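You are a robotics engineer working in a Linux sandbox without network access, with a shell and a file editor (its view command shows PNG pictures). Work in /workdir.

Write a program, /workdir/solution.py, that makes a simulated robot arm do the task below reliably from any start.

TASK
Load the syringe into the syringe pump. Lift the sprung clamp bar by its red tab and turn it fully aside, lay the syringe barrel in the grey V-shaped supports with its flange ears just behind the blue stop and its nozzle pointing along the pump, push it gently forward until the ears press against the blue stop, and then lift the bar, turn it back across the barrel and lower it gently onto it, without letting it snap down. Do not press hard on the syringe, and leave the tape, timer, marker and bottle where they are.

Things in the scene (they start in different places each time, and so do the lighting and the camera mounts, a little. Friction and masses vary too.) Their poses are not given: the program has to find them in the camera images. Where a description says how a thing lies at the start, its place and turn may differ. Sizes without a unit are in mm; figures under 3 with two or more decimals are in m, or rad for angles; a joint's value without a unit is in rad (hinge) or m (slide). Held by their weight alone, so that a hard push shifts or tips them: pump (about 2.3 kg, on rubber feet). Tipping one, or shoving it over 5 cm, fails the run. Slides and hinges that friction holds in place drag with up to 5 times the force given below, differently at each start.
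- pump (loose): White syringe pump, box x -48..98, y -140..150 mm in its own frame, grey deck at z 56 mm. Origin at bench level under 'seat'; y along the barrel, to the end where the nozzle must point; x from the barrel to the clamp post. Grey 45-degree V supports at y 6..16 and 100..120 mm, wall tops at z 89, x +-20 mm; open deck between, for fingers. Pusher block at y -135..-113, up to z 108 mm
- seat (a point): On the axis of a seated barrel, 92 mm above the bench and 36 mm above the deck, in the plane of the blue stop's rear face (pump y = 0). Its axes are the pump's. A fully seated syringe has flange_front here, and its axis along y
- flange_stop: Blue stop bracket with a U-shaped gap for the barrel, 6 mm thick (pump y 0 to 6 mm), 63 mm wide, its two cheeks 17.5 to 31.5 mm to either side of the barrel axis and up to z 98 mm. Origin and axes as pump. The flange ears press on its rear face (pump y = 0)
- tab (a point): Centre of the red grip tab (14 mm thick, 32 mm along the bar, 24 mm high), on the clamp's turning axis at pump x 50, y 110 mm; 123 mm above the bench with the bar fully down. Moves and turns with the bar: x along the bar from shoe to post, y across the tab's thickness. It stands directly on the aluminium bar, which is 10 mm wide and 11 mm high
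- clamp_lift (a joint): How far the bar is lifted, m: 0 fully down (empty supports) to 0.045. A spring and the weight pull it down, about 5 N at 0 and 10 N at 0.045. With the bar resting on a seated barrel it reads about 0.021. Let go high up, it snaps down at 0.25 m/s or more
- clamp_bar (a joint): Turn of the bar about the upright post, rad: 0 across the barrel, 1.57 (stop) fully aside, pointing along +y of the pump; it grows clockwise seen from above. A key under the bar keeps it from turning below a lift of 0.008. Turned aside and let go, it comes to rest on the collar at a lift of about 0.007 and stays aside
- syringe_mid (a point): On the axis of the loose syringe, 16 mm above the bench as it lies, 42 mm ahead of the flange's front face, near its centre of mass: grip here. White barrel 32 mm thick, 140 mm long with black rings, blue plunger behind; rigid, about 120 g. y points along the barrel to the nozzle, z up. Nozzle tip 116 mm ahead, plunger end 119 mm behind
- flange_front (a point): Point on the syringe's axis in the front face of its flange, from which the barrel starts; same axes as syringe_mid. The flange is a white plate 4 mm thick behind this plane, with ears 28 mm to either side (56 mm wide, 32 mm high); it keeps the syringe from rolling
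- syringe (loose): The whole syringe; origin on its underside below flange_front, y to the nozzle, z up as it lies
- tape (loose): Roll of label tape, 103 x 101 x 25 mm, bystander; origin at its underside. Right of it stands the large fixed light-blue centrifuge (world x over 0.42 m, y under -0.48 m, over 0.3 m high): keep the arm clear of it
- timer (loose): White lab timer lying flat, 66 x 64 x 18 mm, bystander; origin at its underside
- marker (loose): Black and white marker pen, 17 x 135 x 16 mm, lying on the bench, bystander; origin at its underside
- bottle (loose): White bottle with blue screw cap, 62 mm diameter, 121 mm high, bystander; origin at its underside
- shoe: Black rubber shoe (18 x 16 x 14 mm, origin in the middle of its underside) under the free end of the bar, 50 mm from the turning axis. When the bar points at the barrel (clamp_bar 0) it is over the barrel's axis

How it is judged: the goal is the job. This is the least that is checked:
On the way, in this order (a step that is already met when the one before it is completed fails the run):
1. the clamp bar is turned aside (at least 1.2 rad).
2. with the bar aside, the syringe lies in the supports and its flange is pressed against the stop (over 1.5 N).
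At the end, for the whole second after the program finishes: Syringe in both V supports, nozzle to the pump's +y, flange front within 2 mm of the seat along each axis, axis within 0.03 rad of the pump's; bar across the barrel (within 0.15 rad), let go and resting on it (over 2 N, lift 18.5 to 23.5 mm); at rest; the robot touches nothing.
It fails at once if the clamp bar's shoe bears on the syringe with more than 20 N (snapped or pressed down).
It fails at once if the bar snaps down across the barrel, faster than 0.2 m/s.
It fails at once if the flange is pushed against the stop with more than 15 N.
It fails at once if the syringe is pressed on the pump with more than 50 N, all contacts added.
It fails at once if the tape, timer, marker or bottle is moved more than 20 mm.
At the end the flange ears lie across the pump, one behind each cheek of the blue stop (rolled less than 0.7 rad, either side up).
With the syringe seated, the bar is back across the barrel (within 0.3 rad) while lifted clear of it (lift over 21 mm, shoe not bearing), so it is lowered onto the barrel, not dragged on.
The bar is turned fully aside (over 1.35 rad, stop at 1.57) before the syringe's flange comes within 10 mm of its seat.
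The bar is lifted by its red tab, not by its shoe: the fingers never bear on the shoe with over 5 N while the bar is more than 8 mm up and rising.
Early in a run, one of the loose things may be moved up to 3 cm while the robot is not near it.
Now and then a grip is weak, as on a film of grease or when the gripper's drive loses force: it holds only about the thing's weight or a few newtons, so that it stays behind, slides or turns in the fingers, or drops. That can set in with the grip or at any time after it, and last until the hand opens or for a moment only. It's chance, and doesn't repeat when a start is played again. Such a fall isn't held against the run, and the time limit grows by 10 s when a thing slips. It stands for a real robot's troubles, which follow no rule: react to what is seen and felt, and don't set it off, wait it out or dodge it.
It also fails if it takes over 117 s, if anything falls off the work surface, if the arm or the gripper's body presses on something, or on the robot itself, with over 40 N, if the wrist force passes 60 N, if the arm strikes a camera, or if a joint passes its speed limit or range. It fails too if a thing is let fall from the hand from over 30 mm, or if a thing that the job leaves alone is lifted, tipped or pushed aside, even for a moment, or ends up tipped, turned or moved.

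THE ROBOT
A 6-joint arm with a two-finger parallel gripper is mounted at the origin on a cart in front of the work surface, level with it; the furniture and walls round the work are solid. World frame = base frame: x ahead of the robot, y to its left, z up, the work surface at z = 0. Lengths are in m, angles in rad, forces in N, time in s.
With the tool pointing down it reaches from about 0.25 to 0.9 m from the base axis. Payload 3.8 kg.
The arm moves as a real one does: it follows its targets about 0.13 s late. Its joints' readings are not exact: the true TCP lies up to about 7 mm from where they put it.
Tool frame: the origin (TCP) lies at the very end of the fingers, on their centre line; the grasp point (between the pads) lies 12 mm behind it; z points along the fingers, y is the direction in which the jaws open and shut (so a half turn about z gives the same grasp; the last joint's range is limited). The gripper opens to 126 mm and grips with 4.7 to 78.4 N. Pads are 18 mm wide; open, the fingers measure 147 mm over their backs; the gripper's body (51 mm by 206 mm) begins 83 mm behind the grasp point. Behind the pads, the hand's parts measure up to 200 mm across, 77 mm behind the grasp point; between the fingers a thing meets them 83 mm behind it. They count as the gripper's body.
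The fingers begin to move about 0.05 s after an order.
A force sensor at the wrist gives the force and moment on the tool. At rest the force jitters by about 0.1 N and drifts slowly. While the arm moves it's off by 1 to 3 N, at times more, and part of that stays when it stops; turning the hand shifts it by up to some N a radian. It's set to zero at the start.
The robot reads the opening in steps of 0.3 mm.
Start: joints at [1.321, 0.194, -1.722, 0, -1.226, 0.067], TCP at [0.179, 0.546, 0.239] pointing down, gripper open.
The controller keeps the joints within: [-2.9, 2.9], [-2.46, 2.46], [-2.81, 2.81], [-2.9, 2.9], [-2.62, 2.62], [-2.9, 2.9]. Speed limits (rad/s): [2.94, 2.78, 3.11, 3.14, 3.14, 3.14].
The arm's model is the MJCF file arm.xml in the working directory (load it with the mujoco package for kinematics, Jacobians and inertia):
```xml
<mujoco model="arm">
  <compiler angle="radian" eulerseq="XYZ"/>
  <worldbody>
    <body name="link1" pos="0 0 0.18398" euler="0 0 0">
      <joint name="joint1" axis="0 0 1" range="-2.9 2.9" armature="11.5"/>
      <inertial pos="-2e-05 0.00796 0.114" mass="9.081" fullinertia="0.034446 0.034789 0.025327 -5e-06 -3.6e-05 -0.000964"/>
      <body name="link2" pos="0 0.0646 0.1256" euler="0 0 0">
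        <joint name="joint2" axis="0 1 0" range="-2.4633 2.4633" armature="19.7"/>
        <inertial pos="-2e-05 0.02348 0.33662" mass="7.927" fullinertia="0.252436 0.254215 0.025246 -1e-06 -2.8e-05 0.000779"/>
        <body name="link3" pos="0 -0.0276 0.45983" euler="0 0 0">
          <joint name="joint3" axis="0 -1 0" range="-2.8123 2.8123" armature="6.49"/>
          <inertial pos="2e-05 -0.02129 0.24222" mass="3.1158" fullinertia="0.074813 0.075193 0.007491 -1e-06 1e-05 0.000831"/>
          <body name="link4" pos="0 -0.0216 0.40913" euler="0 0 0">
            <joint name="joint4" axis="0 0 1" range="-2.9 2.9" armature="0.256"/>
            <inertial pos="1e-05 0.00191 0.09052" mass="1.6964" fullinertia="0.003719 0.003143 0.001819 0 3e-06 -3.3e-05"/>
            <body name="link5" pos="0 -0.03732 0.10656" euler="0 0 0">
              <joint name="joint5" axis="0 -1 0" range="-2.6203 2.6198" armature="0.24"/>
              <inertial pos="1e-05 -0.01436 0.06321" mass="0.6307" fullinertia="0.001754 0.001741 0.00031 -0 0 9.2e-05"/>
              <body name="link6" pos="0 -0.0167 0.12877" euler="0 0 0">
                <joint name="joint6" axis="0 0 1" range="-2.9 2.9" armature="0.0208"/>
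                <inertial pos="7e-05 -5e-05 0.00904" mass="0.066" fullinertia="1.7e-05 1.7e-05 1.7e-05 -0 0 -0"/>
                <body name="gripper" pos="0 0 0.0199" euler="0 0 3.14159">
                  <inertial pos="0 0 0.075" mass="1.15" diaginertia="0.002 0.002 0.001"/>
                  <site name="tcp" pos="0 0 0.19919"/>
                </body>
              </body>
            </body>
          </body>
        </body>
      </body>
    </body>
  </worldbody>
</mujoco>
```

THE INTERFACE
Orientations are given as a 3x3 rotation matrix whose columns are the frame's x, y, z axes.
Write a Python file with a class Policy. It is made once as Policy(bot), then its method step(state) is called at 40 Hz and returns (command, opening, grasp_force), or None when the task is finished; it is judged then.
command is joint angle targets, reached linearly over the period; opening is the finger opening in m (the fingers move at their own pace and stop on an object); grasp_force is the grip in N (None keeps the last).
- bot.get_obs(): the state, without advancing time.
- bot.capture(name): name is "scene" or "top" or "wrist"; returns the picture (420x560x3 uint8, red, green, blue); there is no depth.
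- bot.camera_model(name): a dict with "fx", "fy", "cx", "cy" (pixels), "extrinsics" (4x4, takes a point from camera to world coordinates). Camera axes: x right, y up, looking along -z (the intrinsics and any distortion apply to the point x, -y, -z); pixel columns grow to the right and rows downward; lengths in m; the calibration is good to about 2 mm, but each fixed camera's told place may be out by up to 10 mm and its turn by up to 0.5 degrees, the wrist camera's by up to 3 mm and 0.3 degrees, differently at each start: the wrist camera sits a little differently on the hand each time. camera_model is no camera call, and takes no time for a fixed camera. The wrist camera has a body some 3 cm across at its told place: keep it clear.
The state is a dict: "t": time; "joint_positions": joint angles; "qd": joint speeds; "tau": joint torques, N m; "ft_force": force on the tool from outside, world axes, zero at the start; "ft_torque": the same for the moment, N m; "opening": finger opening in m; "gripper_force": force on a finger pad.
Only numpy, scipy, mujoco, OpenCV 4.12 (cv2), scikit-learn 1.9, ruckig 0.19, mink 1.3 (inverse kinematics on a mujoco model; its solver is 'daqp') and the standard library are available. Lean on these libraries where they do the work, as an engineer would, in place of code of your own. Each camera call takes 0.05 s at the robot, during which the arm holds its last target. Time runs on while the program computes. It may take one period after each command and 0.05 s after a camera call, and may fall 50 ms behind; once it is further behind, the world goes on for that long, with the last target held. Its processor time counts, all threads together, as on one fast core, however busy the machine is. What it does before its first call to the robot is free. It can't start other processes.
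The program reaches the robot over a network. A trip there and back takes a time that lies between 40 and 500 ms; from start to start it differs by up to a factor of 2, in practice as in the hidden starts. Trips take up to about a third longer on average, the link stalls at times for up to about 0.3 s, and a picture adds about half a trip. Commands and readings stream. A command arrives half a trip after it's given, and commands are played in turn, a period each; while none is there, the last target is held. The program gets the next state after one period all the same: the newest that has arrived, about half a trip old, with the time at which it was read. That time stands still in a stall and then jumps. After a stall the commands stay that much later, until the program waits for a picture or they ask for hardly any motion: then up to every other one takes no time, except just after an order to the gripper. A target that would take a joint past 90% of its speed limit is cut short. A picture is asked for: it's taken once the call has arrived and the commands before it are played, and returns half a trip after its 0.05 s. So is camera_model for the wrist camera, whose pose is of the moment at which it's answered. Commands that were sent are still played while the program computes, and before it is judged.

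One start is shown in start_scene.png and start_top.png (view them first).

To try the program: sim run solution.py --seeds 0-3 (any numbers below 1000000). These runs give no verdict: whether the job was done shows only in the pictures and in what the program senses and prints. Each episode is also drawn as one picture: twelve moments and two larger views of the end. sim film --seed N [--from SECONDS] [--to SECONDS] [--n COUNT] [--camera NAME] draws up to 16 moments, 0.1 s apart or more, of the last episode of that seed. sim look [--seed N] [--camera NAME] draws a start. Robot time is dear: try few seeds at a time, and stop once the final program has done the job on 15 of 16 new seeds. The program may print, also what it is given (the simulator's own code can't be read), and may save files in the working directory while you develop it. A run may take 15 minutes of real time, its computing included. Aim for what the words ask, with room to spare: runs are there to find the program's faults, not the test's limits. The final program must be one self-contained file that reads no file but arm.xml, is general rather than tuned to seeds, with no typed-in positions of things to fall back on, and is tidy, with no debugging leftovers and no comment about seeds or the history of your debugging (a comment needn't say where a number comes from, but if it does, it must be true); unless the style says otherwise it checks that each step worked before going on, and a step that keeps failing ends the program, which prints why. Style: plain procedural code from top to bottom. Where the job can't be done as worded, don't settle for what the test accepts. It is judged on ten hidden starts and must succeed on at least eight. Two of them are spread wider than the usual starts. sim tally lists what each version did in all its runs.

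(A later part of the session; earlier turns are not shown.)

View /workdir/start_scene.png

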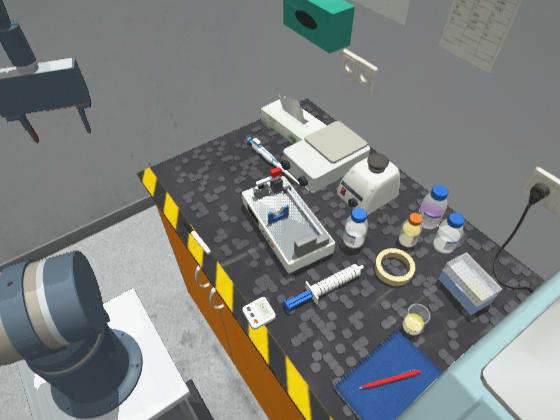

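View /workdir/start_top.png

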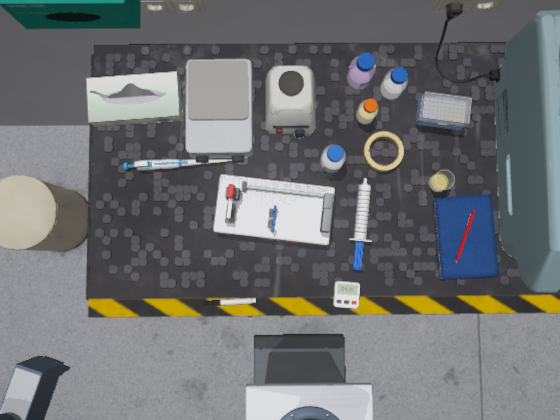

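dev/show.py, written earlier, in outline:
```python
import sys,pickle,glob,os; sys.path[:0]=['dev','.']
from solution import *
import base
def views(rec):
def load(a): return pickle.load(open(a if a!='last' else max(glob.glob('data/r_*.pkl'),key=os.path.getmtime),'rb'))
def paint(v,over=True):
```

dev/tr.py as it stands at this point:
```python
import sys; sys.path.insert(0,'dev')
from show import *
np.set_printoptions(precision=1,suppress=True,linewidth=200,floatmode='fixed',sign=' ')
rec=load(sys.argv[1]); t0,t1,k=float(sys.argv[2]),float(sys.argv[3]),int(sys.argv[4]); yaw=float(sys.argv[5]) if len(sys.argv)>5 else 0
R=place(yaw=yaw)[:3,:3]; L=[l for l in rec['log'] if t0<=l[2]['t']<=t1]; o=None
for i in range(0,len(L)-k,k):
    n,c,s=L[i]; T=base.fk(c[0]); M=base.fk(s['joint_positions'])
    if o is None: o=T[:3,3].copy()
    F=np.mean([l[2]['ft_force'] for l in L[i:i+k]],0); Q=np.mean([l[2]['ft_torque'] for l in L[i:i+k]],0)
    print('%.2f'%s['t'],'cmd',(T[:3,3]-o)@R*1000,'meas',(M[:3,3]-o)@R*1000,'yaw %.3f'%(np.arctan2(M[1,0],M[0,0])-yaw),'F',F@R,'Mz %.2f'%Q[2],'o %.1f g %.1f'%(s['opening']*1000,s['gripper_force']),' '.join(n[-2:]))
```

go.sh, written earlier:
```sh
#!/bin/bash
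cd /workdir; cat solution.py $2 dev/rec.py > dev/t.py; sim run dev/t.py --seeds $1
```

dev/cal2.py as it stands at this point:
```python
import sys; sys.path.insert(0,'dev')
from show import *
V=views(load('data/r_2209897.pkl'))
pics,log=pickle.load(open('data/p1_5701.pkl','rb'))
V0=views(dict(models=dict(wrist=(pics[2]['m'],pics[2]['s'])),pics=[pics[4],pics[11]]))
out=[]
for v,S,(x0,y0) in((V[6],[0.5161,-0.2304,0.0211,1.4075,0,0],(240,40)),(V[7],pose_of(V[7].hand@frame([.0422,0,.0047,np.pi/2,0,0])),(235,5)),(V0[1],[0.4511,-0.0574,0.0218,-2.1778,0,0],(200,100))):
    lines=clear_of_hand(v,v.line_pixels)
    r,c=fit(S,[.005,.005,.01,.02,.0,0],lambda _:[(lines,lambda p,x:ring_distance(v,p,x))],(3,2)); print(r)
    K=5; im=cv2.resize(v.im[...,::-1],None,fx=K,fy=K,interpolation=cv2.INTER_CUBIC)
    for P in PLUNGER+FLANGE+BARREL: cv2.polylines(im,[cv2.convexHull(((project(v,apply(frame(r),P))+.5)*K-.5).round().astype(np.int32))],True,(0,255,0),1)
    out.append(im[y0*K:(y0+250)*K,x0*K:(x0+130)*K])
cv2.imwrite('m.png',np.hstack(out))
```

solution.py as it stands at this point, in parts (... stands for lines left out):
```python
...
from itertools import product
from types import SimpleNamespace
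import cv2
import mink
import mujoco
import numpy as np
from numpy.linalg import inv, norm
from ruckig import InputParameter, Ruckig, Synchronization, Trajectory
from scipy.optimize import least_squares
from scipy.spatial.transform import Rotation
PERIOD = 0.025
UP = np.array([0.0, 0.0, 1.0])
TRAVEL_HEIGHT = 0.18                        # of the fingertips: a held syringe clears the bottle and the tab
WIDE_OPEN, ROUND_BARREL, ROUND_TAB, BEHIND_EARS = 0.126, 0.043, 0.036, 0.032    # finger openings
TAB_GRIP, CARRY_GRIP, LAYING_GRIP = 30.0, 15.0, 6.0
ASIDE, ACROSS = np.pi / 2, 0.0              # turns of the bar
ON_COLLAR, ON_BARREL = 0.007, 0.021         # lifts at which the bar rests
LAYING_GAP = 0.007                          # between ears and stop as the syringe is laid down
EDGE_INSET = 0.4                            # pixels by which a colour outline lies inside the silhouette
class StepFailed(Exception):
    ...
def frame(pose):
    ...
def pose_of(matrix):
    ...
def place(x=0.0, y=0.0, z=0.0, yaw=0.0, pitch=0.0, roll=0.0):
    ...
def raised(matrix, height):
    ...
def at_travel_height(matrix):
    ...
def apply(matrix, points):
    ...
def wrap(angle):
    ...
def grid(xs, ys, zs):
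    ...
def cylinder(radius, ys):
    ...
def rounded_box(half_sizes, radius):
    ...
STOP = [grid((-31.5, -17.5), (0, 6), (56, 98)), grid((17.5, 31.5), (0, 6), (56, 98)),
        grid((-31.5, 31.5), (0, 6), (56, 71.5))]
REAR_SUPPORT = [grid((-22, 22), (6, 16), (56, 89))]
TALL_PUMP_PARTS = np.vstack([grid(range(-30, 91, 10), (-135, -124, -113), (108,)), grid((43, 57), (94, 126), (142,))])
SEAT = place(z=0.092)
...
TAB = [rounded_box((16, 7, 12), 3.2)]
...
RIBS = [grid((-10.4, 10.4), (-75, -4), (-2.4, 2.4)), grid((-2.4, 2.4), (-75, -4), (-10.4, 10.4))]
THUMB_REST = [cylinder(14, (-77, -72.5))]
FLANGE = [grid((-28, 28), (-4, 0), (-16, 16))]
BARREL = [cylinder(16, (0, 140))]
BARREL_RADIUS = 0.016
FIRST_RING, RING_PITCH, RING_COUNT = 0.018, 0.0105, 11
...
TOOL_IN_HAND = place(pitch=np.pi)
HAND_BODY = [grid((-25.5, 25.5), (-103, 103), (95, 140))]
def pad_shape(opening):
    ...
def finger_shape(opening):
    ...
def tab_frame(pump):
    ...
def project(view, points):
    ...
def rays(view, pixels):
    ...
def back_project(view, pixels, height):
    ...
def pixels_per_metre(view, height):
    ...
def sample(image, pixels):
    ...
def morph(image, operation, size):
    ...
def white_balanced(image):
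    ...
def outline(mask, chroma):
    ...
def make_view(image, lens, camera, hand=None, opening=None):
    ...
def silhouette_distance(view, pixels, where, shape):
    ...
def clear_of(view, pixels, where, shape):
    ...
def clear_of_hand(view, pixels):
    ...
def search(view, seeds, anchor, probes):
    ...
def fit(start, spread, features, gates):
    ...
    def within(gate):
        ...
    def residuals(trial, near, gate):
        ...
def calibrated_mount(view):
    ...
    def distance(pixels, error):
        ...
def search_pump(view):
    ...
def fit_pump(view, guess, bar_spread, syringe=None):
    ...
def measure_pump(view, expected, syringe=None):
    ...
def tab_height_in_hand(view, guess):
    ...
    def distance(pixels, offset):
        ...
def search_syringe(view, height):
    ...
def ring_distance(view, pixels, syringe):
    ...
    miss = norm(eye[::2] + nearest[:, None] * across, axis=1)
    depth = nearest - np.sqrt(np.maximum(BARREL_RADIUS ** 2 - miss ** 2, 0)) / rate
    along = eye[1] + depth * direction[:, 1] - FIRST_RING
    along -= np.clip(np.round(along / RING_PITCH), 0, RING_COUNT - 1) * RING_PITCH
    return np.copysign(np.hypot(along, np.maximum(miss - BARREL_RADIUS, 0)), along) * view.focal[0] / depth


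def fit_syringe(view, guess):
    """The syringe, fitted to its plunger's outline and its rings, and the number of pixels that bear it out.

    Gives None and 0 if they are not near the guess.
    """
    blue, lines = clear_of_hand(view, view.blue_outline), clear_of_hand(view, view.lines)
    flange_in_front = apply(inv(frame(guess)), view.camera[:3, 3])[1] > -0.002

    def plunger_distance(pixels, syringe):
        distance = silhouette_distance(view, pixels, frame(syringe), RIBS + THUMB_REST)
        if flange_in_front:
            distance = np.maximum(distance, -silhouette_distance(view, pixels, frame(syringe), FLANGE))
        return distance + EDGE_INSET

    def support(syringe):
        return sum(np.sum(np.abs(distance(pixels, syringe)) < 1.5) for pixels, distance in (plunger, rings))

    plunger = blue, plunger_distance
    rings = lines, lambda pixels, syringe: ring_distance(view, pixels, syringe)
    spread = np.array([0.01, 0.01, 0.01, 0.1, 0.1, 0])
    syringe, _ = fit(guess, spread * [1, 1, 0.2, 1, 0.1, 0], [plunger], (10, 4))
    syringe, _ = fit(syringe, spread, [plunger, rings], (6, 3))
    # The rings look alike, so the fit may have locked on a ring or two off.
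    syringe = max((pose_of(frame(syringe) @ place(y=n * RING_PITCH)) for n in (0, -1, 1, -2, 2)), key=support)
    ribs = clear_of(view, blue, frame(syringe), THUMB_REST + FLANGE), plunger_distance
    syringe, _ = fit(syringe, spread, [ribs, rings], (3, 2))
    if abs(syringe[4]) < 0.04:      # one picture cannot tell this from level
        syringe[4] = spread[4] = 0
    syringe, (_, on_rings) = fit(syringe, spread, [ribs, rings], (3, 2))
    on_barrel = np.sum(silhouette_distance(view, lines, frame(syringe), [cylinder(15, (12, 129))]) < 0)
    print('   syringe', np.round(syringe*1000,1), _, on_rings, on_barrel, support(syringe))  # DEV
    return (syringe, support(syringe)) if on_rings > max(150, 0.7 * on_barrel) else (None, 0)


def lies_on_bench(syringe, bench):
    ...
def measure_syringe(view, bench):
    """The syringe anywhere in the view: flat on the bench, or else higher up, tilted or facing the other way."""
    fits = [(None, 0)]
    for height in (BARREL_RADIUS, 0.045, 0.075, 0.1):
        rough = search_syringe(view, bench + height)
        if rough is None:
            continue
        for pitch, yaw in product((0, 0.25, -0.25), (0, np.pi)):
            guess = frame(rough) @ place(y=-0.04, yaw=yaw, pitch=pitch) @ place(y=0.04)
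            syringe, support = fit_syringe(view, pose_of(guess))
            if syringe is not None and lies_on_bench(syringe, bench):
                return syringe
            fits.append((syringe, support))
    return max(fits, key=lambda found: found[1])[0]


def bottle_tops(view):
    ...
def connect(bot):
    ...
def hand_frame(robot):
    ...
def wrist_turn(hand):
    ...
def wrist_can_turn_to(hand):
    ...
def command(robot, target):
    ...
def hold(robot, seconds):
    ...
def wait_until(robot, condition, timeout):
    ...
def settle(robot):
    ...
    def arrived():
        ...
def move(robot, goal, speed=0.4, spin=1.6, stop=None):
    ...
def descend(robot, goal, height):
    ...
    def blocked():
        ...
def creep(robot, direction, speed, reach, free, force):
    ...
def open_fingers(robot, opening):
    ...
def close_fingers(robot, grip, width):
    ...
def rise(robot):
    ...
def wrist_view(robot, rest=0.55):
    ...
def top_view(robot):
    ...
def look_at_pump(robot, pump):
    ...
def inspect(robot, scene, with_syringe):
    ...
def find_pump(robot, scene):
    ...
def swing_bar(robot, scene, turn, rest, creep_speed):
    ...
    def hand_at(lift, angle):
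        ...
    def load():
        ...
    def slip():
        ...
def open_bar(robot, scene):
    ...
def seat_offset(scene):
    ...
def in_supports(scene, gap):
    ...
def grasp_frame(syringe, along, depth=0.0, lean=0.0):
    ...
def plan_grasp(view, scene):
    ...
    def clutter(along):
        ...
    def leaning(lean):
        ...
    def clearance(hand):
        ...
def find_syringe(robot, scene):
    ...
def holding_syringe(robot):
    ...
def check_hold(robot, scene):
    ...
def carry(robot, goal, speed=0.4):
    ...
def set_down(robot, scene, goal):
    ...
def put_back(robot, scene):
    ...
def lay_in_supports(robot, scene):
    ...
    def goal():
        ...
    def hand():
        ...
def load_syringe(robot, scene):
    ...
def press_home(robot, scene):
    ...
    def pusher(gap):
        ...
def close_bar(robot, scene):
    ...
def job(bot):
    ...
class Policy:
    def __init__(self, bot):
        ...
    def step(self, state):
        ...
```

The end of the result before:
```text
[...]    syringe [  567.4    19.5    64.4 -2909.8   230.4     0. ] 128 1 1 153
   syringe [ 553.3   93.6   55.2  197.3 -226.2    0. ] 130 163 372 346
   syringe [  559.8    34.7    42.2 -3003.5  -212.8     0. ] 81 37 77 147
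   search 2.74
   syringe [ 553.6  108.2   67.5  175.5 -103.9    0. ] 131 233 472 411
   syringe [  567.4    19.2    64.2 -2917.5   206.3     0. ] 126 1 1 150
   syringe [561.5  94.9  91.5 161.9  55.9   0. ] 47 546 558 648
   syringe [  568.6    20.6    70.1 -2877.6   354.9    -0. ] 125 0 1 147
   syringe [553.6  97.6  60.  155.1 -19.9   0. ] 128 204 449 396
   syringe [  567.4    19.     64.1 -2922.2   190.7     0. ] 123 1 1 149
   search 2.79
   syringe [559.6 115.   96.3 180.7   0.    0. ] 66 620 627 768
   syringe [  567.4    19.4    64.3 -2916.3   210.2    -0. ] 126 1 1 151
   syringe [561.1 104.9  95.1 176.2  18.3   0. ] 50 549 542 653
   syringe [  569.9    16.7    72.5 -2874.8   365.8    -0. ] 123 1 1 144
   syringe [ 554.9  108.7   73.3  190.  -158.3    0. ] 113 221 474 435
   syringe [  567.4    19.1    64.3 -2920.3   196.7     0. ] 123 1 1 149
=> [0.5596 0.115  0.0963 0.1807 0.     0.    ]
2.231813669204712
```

```bash
cd /workdir; python - <<'E'
s=open('solution.py').read()
a=s.index("    syringe, _ = fit(guess, spread * [1"); b=s.index("    on_barrel = ")
s=s[:a]+'''    if rough:
        guess, _ = fit(guess, spread * [1, 1, 0.2, 1, 0.1, 0], [plunger], (10, 4))
    syringe, _ = fit(guess, spread, [plunger, rings], (6, 3))
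    # The rings look alike, so the fit may have locked on a ring or two off.
    syringe = max((pose_of(frame(syringe) @ place(y=n * RING_PITCH)) for n in (0, -1, 1, -2, 2)), key=support)
    syringe, (_, on_rings) = fit(syringe, spread, [plunger, rings], (3, 2))
    if abs(syringe[4]) < 0.05:      # one picture cannot tell this from level; the rings then give the height best
        syringe[4] = spread[4] = 0
        ribs = clear_of(view, blue, frame(syringe), THUMB_REST + FLANGE), plunger_distance
        syringe, (_, on_rings) = fit(syringe, spread, [ribs, rings], (4, 2))
'''+s[b:]
s=s.replace("def fit_syringe(view, guess):","def fit_syringe(view, guess, rough=False):").replace("fit_syringe(view, pose_of(guess))","fit_syringe(view, pose_of(guess), rough=True)")
s=s.replace("Gives None and 0 if they are not near the guess.","Gives None and 0 if they are not near the guess. A rough guess is first improved on the plunger alone.")
open('solution.py','w').write(s)
E
python - <<'E' | grep -v '^   '
import sys; sys.path.insert(0,'/workdir/dev')
from show import *
import time
rec=load('data/r_2209897.pkl'); V=views(rec)
for i in (6,9,11):
    t=time.time(); print(i); print('=>',measure_syringe(V[i],.004)); print(time.time()-t)
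for i in (9,11):
  for d in (0,.004,-.008): print(fit_syringe(V[i],np.array([.5574,.116+d,.096,.183,0,0])))
for i in (7,8):
  for d in (0,.004,-.012): print(pose_of(inv(V[i].hand)@frame(fit_syringe(V[i],pose_of(V[i].hand@frame([.044+d,0,.011,np.pi/2,0,0])))[0])))
E
dev/go.sh 1
```

```text
6
=> [ 0.5163 -0.2308  0.0203  1.4044  0.      0.    ]
0.16954851150512695
9
=> [0.5577 0.1148 0.0974 0.1818 0.     0.    ]
1.972926378250122
11
=> [0.5585 0.1149 0.096  0.1677 0.     0.    ]
1.8748645782470703
(array([0.5577, 0.1148, 0.0975, 0.1817, 0.    , 0.    ]), np.int64(1058))
(array([0.5569, 0.117 , 0.0893, 0.1789, 0.0531, 0.    ]), np.int64(1007))
(array([ 0.5569,  0.117 ,  0.0894,  0.1789,  0.0526, -0.    ]), np.int64(1007))
(array([0.5582, 0.1148, 0.0961, 0.1606, 0.    , 0.    ]), np.int64(790))
(array([ 0.559 ,  0.1138,  0.1004,  0.1786, -0.1087,  0.    ]), np.int64(634))
(array([ 0.5581,  0.1148,  0.0964,  0.1616,  0.    , -0.    ]), np.int64(793))
[ 0.0428  0.      0.0051  1.5734  0.0003 -0.    ]
[ 0.0428  0.      0.0051  1.5734  0.0003 -0.    ]
[ 0.0428  0.      0.0051  1.5734  0.0003 -0.    ]
[ 0.0424 -0.0001  0.0042  1.5716  0.0001 -0.    ]
[ 0.0424 -0.0001  0.0043  1.5717  0.0001 -0.    ]
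[ 0.0423 -0.0001  0.004   1.5716  0.0001 -0.    ]
seed 1: ran (67.39 s, 1.43 s of it while the program computed)
  peaks (forces smoothed over 0.04 s; joint_speed as a share of its limit): {'wrist_N': 11.37, 'joint_speed': 0.65}
  printed:
       pump [556.4 113.9   5.3 189.9   0.    0.    0.   -0.1] 148 99
      3.2 s  find pump: done
       tab 8.0 44
       gripped [ 2.  -8.7  1.3]
       tab 8.5 57
       tab 8.6 57
       pump [ 556.7  114.7    4.   184.7    0.     0.     7.7 1565.2] 124 167
     18.4 s  open bar: done
       search 2.99
       search 2.87
       syringe [ 516.3 -230.6   20.4 1407.3    0.    -0. ] 106 482 428 668
       grasp 0.076 [107, 99, 114, 90, 119, 79, 123] 0.22
       syringe [ 516.1 -230.6  190.5 1405.2    0.    -0.2] 114 944 1038 1152
       held [  75.9   -0.1   10.8 1568.4   -0.4   -0. ] [-0.1  0.1 -0.2 -2.3 -0.4 -0. ]
       syringe [501.4 137.2 190.8 184.6   0.    0.1] 234 985 1117 1335
       held [  76.    -0.1   10.9 1569.2   -0.1   -0. ] [-0.  -0.   0.   0.7  0.3 -0. ]
       pump [ 557.5  115.2    3.8  184.8    0.     0.     8.1 1572.5] 132 98
       syringe [558.5 108.4 119.8 185.1   0.    1.5] 234 996 1123 1337
       held [  75.9   -0.1   10.7 1569.4    0.2   -0. ] [ 0.1  0.  -0.2  0.2  0.3 -0. ]
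       landed True 1.1 [-0.7 -0.   4.4]
       syringe [558.5 108.4  97.3 182.6   0.    0. ] 186 778 801 1068
       pump [ 557.4  114.8    3.7  185.     0.     0.     8.7 1558.9] 127 83
       in seat [-0.1 -6.5  1.5 -2.4  0.   0. ]
     39.2 s  load syringe: done
       pressed 6.3 [ 0.9 -0.2  0.1]
       syringe [557.8 115.6  97.6 183.3   0.    0. ] 184 760 759 1092
       pump [ 557.8  115.     3.9  184.2    0.     0.     9.2 1557.9] 128 46
       in seat [ 0.1  0.6  1.7 -0.9  0.   0. ]
     50.9 s  press home: done
       tab 7.6 58
       gripped [-0.4 -2.8  1.1]
       tab 7.7 58
       tab 8.3 53
       syringe [557.9 117.   96.2 175.4   0.   -0. ] 150 672 626 943
       pump [557.6 116.3   4.4 177.9   0.    0.   22.3  -4.8] 166 36
       in seat [ 0.4  0.6 -0.2 -2.5  0.  -0. ]
     65.8 s  close bar: done
    The syringe is loaded and clamped.
    saved data/r_2216148.pkl
seed 1 drawn, picture: /workdir/pics/film_5_1.png
1 run
```

```bash
cd /workdir; python dev/tr.py last 11.5 16.5 8 0.185 | cut -c1-120; echo; python dev/tr.py last 42.5 49.5 8 0.185| cut -c1-120;  echo; python dev/tr.py last 58.8 64 6 0.185| cut -c1-120; python - <<'E'
import sys; sys.path.insert(0,'/workdir/dev')
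from show import *
V=views(load('last')); v=V[7]; print(v.t); s=measure_syringe(v,.004)
for a in (44,60,76):
    P=project(v,apply(frame(s),grid((-31,-24,24,31),a+np.array([-9,0,9]),(0,))))[None]; print(sample(v.white,P),sample(v.im[...,2],P))
E
```

View /workdir/pics/film_5_1.png

```text
11.50 cmd [ 0.0  0.0  0.0] meas [ 0.7  0.7  0.8] yaw -1.560 F [ 1.9  7.4 -8.0] Mz 0.06 o 13.8 g 30.0 wrist_view:555 hold
11.70 cmd [ 0.0  0.0 -0.0] meas [ 0.7  0.7  0.8] yaw -1.564 F [ 1.9  7.4 -8.1] Mz 0.06 o 13.8 g 30.0 move:497 command:45
12.32 cmd [-0.0 -0.0 -4.9] meas [ 0.6  0.7  0.8] yaw -1.565 F [ 2.0  7.3 -8.0] Mz 0.06 o 13.8 g 30.0 move:497 command:45
12.52 cmd [ -0.0  -0.0 -10.9] meas [ 0.6  0.7  0.8] yaw -1.565 F [-0.2  6.9 -7.6] Mz 0.05 o 13.8 g 30.0 move:497 command
12.72 cmd [  0.0   0.0 -12.0] meas [ 1.3  0.8  0.7] yaw -1.565 F [-5.6  0.3 -6.8] Mz -0.07 o 13.8 g 30.0 wait_until:473 
12.92 cmd [  0.0   0.0 -12.0] meas [ 2.8  1.1 -2.0] yaw -1.565 F [-3.1 -0.5 -5.8] Mz -0.10 o 13.8 g 30.0 wait_until:473 
13.12 cmd [  0.0   0.0 -12.0] meas [ 2.6  1.1 -7.5] yaw -1.565 F [ 1.7  1.0 -6.0] Mz -0.09 o 13.8 g 30.0 wait_until:473 
13.32 cmd [  0.0   0.0 -12.0] meas [  2.3   1.0 -10.1] yaw -1.565 F [ 4.7  1.9 -6.0] Mz -0.07 o 13.8 g 30.0 settle:482 h
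13.52 cmd [  0.0   0.0 -12.2] meas [  2.0   0.9 -10.9] yaw -1.565 F [ 4.9  2.5 -6.0] Mz -0.04 o 13.8 g 30.0 creep:527 co
13.72 cmd [ -0.0   0.0 -12.6] meas [  2.0   0.9 -11.0] yaw -1.565 F [ 4.9  2.5 -6.1] Mz -0.04 o 13.8 g 30.0 creep:527 co
13.93 cmd [ -0.0   0.0 -12.9] meas [  2.1   0.9 -10.9] yaw -1.565 F [ 4.9  2.5 -6.1] Mz -0.04 o 13.8 g 30.0 creep:527 co
14.12 cmd [  0.0   0.0 -13.4] meas [  2.0   0.9 -11.0] yaw -1.565 F [ 4.5  2.4 -5.8] Mz -0.04 o 13.8 g 30.0 creep:527 co
14.32 cmd [  0.0   0.0 -13.7] meas [  1.7   0.8 -11.7] yaw -1.565 F [ 4.4  3.2 -6.0] Mz 0.04 o 13.8 g 30.0 creep:527 com
14.52 cmd [  0.0   0.0 -14.1] meas [  1.5   0.8 -12.7] yaw -1.565 F [ 4.3  3.2 -6.1] Mz 0.04 o 13.8 g 30.0 creep:527 com
14.72 cmd [  0.0   0.0 -14.6] meas [  1.6   0.8 -13.0] yaw -1.565 F [ 4.4  3.1 -6.0] Mz 0.04 o 13.8 g 30.0 creep:527 com
14.93 cmd [  0.0   0.0 -14.9] meas [  1.6   0.8 -13.4] yaw -1.565 F [ 4.3  3.1 -5.9] Mz 0.04 o 13.8 g 30.0 creep:527 com
15.12 cmd [  0.0   0.0 -15.4] meas [  1.6   0.8 -13.8] yaw -1.565 F [ 4.2  3.1 -5.9] Mz 0.05 o 13.8 g 30.0 creep:527 com
15.32 cmd [  0.0   0.0 -15.7] meas [  1.5   0.8 -14.2] yaw -1.565 F [ 4.4  3.0 -5.9] Mz 0.05 o 13.8 g 30.0 creep:527 com
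15.52 cmd [  0.0   0.0 -16.1] meas [  1.6   0.8 -14.6] yaw -1.565 F [ 4.2  3.0 -5.2] Mz 0.04 o 13.8 g 30.0 creep:527 com
15.72 cmd [  0.0   0.0 -16.5] meas [  1.6   0.8 -14.9] yaw -1.565 F [ 3.7  3.1 -2.3] Mz 0.04 o 13.8 g 30.0 creep:527 com
15.92 cmd [  0.0   0.0 -16.6] meas [  1.6   0.8 -14.9] yaw -1.565 F [ 2.9  3.4  3.5] Mz 0.04 o 13.8 g 30.0 wait_until:47
16.12 cmd [  0.0   0.0 -16.6] meas [  1.4   0.7 -15.1] yaw -1.565 F [-0.7  1.2  0.1] Mz -0.02 o 14.8 g 0.6 wait_until:47

42.52 cmd [ 0.0  0.0  0.0] meas [-0.2 -7.5 -0.2] yaw -1.571 F [-0.6  0.8  0.4] Mz -0.01 o 31.9 g 0.0 move:497 command:45
42.72 cmd [-0.0  3.1 -0.0] meas [-0.1 -5.7 -0.2] yaw -1.574 F [-0.8  0.7 -0.0] Mz -0.02 o 31.9 g 0.0 move:497 command:45
42.92 cmd [-0.0  6.1  0.0] meas [ 0.0 -0.7 -0.2] yaw -1.572 F [-0.8  0.7  0.0] Mz -0.02 o 31.9 g 0.0 move:497 command:45
43.12 cmd [-0.0  7.8  0.0] meas [ 0.1  3.1 -0.2] yaw -1.571 F [-0.7  0.6  0.2] Mz -0.03 o 31.9 g 0.2 wait_until:473 hold
43.33 cmd [-0.0  7.8  0.0] meas [-0.2  6.2 -0.5] yaw -1.571 F [-0.2  0.4  0.3] Mz -0.03 o 31.9 g 0.3 wait_until:473 hold
43.52 cmd [-0.0  7.8  0.0] meas [-0.4  7.9 -0.6] yaw -1.571 F [ 0.0  0.4  0.2] Mz -0.02 o 31.9 g 0.3 settle:482 hold:464
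43.72 cmd [-0.0  7.8  0.0] meas [-0.4  7.9 -0.6] yaw -1.571 F [ 0.1  0.4  0.1] Mz -0.02 o 31.9 g 0.2 creep:527 command:4
43.92 cmd [-0.0  8.0  0.0] meas [-0.4  7.9 -0.6] yaw -1.571 F [ 0.0  0.4  0.3] Mz -0.02 o 31.9 g 0.2 creep:527 command:4
44.12 cmd [-0.0  8.2  0.0] meas [-0.4  7.9 -0.6] yaw -1.571 F [ 0.0  0.5  0.1] Mz -0.02 o 31.9 g 0.2 creep:527 command:4
44.32 cmd [-0.0  8.3  0.0] meas [-0.4  7.9 -0.6] yaw -1.571 F [-0.1  0.6 -0.1] Mz -0.01 o 31.9 g 0.1 creep:527 command:4
44.52 cmd [-0.0  8.5  0.0] meas [-0.4  7.9 -0.6] yaw -1.571 F [-0.2  0.8 -0.0] Mz -0.01 o 31.9 g 0.0 creep:527 command:4
44.72 cmd [-0.0  8.6  0.0] meas [-0.5  8.0 -0.7] yaw -1.572 F [-0.2  0.2 -0.1] Mz -0.02 o 31.9 g 0.2 creep:527 command:4
44.92 cmd [-0.0  8.8  0.0] meas [-0.4  8.7 -0.6] yaw -1.571 F [-0.3  0.1  0.0] Mz -0.02 o 31.9 g 0.2 creep:527 command:4
45.12 cmd [-0.0  9.0  0.0] meas [-0.4  8.8 -0.6] yaw -1.571 F [-0.3  0.2  0.2] Mz -0.02 o 31.9 g 0.3 creep:527 command:4
45.32 cmd [-0.0  9.1  0.0] meas [-0.4  8.9 -0.6] yaw -1.571 F [-0.2  0.1  0.1] Mz -0.02 o 31.9 g 0.2 creep:527 command:4
45.52 cmd [-0.0  9.3  0.0] meas [-0.4  9.0 -0.6] yaw -1.571 F [-0.6  0.2 -0.2] Mz -0.01 o 31.9 g 0.1 creep:527 command:4
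45.72 cmd [-0.0  9.4  0.0] meas [-0.2  9.2  0.1] yaw -1.571 F [-0.8  0.1 -0.2] Mz -0.02 o 31.9 g 0.2 creep:527 command:4
45.92 cmd [-0.0  9.6  0.0] meas [-0.2  9.3  0.1] yaw -1.571 F [-0.9  0.2 -0.1] Mz -0.02 o 31.9 g 0.2 creep:527 command:4
46.12 cmd [-0.0  9.8  0.0] meas [-0.2  9.5  0.1] yaw -1.571 F [-1.0  0.2 -0.2] Mz -0.02 o 31.9 g 0.2 creep:527 command:4
46.32 cmd [-0.0  9.9  0.0] meas [-0.1  9.7  0.1] yaw -1.571 F [-1.0 -0.1 -0.2] Mz -0.02 o 31.9 g 0.2 creep:527 command:4
46.52 cmd [-0.0 10.1  0.0] meas [-0.1  9.8  0.1] yaw -1.571 F [-0.9 -1.7 -0.2] Mz -0.06 o 31.9 g 0.8 creep:527 command:4
46.73 cmd [-0.0 10.2  0.0] meas [-0.2  9.8  0.1] yaw -1.571 F [-0.8 -4.0 -0.1] Mz -0.11 o 31.9 g 1.7 press_home:856 hold
46.92 cmd [-0.0 10.2  0.0] meas [-0.2  9.9  0.1] yaw -1.572 F [-0.9 -5.8 -0.1] Mz -0.14 o 31.9 g 3.0 press_home:856 hold
47.12 cmd [-0.0 10.2  0.0] meas [-0.2  9.9  0.1] yaw -1.572 F [-0.9 -5.9  0.0] Mz -0.14 o 31.9 g 3.2 press_home:857 hold
47.33 cmd [-0.0  9.6 -0.0] meas [-0.2  9.9  0.1] yaw -1.572 F [-0.9 -5.9 -0.0] Mz -0.15 o 31.9 g 3.2 move:497 command:45
47.52 cmd [-0.0  1.9 -0.0] meas [-0.2  9.9  0.1] yaw -1.572 F [-0.9 -5.9 -0.0] Mz -0.14 o 31.9 g 3.2 move:497 command:45
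47.73 cmd [ 0.0 -4.2  0.0] meas [-0.2  9.9  0.1] yaw -1.572 F [-0.6 -2.3  0.1] Mz -0.08 o 31.9 g 3.2 move:497 command:45
47.92 cmd [ 0.0 -4.2  0.0] meas [-0.2  6.9  0.1] yaw -1.565 F [-0.2  0.7  0.5] Mz -0.01 o 31.9 g 0.0 wait_until:473 hold
48.12 cmd [ 0.0 -4.2  0.0] meas [-0.3 -2.2  0.1] yaw -1.570 F [-0.3  0.7  0.2] Mz -0.01 o 31.9 g 0.0 wait_until:473 hold
48.33 cmd [ 0.0 -4.2  0.0] meas [-0.4 -3.9  0.1] yaw -1.571 F [-0.3  1.0  0.3] Mz -0.01 o 31.9 g 0.0 settle:482 hold:464
48.52 cmd [ 0.0 -4.2  4.5] meas [-0.4 -4.0  0.1] yaw -1.571 F [-0.4  0.9  0.3] Mz -0.01 o 31.9 g 0.0 move:497 command:45
48.72 cmd [ 0.0 -4.2 40.5] meas [-0.4 -4.1  0.1] yaw -1.571 F [-0.4  1.0  0.2] Mz -0.01 o 31.9 g 0.0 move:497 command:45
48.92 cmd [ 0.0 -4.2 82.8] meas [ 0.7 -4.1  2.5] yaw -1.571 F [-0.5  0.6 -0.8] Mz -0.01 o 31.9 g 0.0 move:497 command:45
49.12 cmd [ 0.0 -4.2 92.3] meas [-0.3 -4.2 35.0] yaw -1.571 F [-0.3  0.2  0.4] Mz -0.01 o 31.9 g 0.0 move:497 command:45

58.83 cmd [ 0.0  0.0  0.0] meas [-0.5  0.1 -0.0] yaw -0.054 F [-2.4 -5.8 -9.0] Mz -0.07 o 13.8 g 30.0 wrist_view:555 hol
58.97 cmd [ 0.0  0.0  0.0] meas [-0.5  0.1 -0.1] yaw -0.012 F [-2.9 -6.1 -9.1] Mz -0.07 o 13.8 g 30.0 wrist_view:555 hol
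59.12 cmd [ 0.0  0.0  0.0] meas [-0.5  0.1 -0.0] yaw -0.004 F [-2.8 -6.2 -9.1] Mz -0.07 o 13.8 g 30.0 wrist_view:555 hol
59.71 cmd [-0.0 -0.0 -0.6] meas [-0.4  0.1 -0.0] yaw -0.003 F [-2.9 -6.3 -9.1] Mz -0.07 o 13.8 g 30.0 move:497 command:4
59.85 cmd [-0.0 -0.0 -4.9] meas [-0.5  0.1 -0.1] yaw -0.003 F [-2.9 -6.2 -9.0] Mz -0.07 o 13.8 g 30.0 move:497 command:4
60.01 cmd [-0.0 -0.0 -9.4] meas [-0.5  0.1 -0.1] yaw -0.003 F [-2.9 -6.3 -9.1] Mz -0.08 o 13.8 g 30.0 move:497 command:4
60.16 cmd [ -0.0   0.0 -12.0] meas [-0.5  0.1 -0.1] yaw -0.003 F [-4.5 -4.8 -8.8] Mz -0.08 o 13.8 g 30.0 move:497 comman
60.31 cmd [ -0.0   0.0 -12.0] meas [ 1.5  0.7 -0.1] yaw -0.003 F [-5.5 -2.4 -8.6] Mz -0.23 o 13.8 g 30.0 wait_until:473 
60.45 cmd [ -0.0   0.0 -12.0] meas [ 3.4  1.2 -0.9] yaw -0.003 F [-6.3 -2.4 -8.2] Mz -0.33 o 13.8 g 30.1 wait_until:473 
60.60 cmd [ -0.0   0.0 -12.0] meas [ 3.8  1.3 -2.3] yaw -0.003 F [-5.4 -1.8 -8.3] Mz -0.33 o 13.8 g 30.1 wait_until:473 
60.76 cmd [ -0.0   0.0 -12.0] meas [ 3.8  1.3 -2.7] yaw -0.003 F [-5.0 -1.7 -7.5] Mz -0.33 o 13.8 g 30.1 wait_until:473 
60.90 cmd [ -0.0   0.0 -12.0] meas [ 3.6  1.3 -4.7] yaw -0.003 F [-0.1  0.1 -7.0] Mz -0.33 o 13.8 g 30.1 wait_until:473 
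61.05 cmd [ -0.0   0.0 -12.0] meas [ 3.1  1.1 -8.6] yaw -0.002 F [ 2.8  1.8 -7.0] Mz -0.29 o 13.8 g 30.1 wait_until:473 
61.21 cmd [ -0.0   0.0 -12.0] meas [  2.2   0.9 -10.5] yaw -0.002 F [ 3.4  2.4 -7.1] Mz -0.16 o 13.8 g 30.0 settle:482 h
61.36 cmd [ -0.0  -0.0 -12.1] meas [  1.6   0.8 -11.3] yaw -0.001 F [ 3.5  2.4 -7.3] Mz -0.09 o 13.8 g 30.0 creep:527 co
61.51 cmd [ -0.0  -0.0 -12.3] meas [  1.3   0.7 -11.7] yaw -0.001 F [ 3.6  2.3 -7.1] Mz -0.06 o 13.8 g 30.0 creep:527 co
61.65 cmd [ -0.0  -0.0 -12.4] meas [  1.2   0.7 -11.8] yaw -0.001 F [ 3.7  2.5 -7.0] Mz -0.05 o 13.8 g 30.0 creep:527 co
61.81 cmd [ -0.0  -0.0 -12.6] meas [  1.2   0.7 -12.0] yaw -0.001 F [ 4.2  2.6 -7.0] Mz -0.06 o 13.8 g 30.0 creep:527 co
61.95 cmd [ -0.0   0.0 -12.8] meas [  1.1   0.6 -12.1] yaw -0.001 F [ 3.9  2.6 -6.9] Mz -0.06 o 13.8 g 30.0 creep:527 co
62.11 cmd [ -0.0   0.0 -13.0] meas [  1.0   0.6 -12.3] yaw -0.001 F [ 3.9  2.7 -7.0] Mz -0.06 o 13.8 g 30.0 creep:527 co
62.26 cmd [ -0.0   0.0 -13.2] meas [  1.0   0.6 -12.5] yaw -0.001 F [ 3.8  2.7 -6.8] Mz -0.06 o 13.8 g 30.0 creep:527 co
62.40 cmd [ -0.0  -0.0 -13.4] meas [  0.9   0.6 -12.7] yaw -0.001 F [ 4.4  2.8 -6.1] Mz -0.06 o 13.8 g 30.0 creep:527 co
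62.55 cmd [ -0.0  -0.0 -13.5] meas [  0.9   0.6 -12.7] yaw -0.001 F [ 4.1  4.8 -5.6] Mz -0.08 o 13.8 g 30.0 creep:527 co
62.70 cmd [ -0.0  -0.0 -13.7] meas [  0.9   0.5 -12.8] yaw -0.001 F [ 4.1  5.2 -4.7] Mz -0.08 o 13.8 g 30.0 creep:527 co
62.85 cmd [ -0.0   0.0 -13.9] meas [  0.9   0.5 -12.8] yaw -0.001 F [ 2.9  4.8 -3.6] Mz -0.08 o 13.8 g 30.0 creep:527 co
63.01 cmd [ -0.0  -0.0 -13.9] meas [  1.1   0.5 -12.9] yaw -0.001 F [ 2.7  4.7 -2.6] Mz -0.08 o 13.8 g 30.0 wait_until:4
63.15 cmd [ -0.0  -0.0 -13.9] meas [  1.1   0.5 -12.9] yaw -0.001 F [ 1.4  2.3 -1.0] Mz -0.04 o 13.8 g 30.0 wait_until:4
63.30 cmd [ -0.0  -0.0 -13.9] meas [  0.8  -0.2 -13.2] yaw 0.000 F [-0.2 -0.2  0.0] Mz -0.00 o 26.2 g 0.0 wait_until:473
63.45 cmd [ -0.0  -0.0 -13.4] meas [  0.3  -0.3 -13.7] yaw 0.000 F [-0.3 -0.1  0.0] Mz -0.00 o 35.6 g 0.0 move:497 comma
63.60 cmd [-0.0 -0.0 -0.7] meas [  0.3  -0.3 -13.9] yaw 0.000 F [-0.2 -0.1  0.1] Mz -0.01 o 36.0 g 0.0 move:497 command:
63.76 cmd [-0.0 -0.0 19.9] meas [  0.3  -0.3 -13.9] yaw 0.000 F [-0.0 -0.1  0.1] Mz 0.00 o 36.0 g 0.0 move:497 command:4
21.8333
   search 2.87
   syringe [ 516.3 -230.6   20.4 1407.2    0.     0. ] 106 482 428 668
[[0.5767 0.6273 0.6621 0.9181 0.6451 0.8826 0.7233 0.4405 0.364  0.721  0.6875 0.2884]] [[106.4375 107.0625 108.5859 127.625  109.375  125.0645 117.3672  96.4844  92.5674 118.4639 115.7656  86.9121]]
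[[0.616  0.8773 0.8142 0.5906 0.8607 0.8528 0.3735 0.2897 0.6306 0.2986 0.2542 0.61  ]] [[108.6484 124.2959 123.0449 104.3672 123.4873 122.9219  93.      86.1484 111.375   89.4453  82.8477 110.2461]]
[[0.8182 0.0448 0.011  0.8547 0.0782 0.0154 0.4705 0.0732 0.     0.58   0.0354 0.    ]] [[119.9551  72.5293  72.     122.0918  74.3789  70.876   98.9922  75.2812  58.292  106.3828  77.4258  57.9902]]
```

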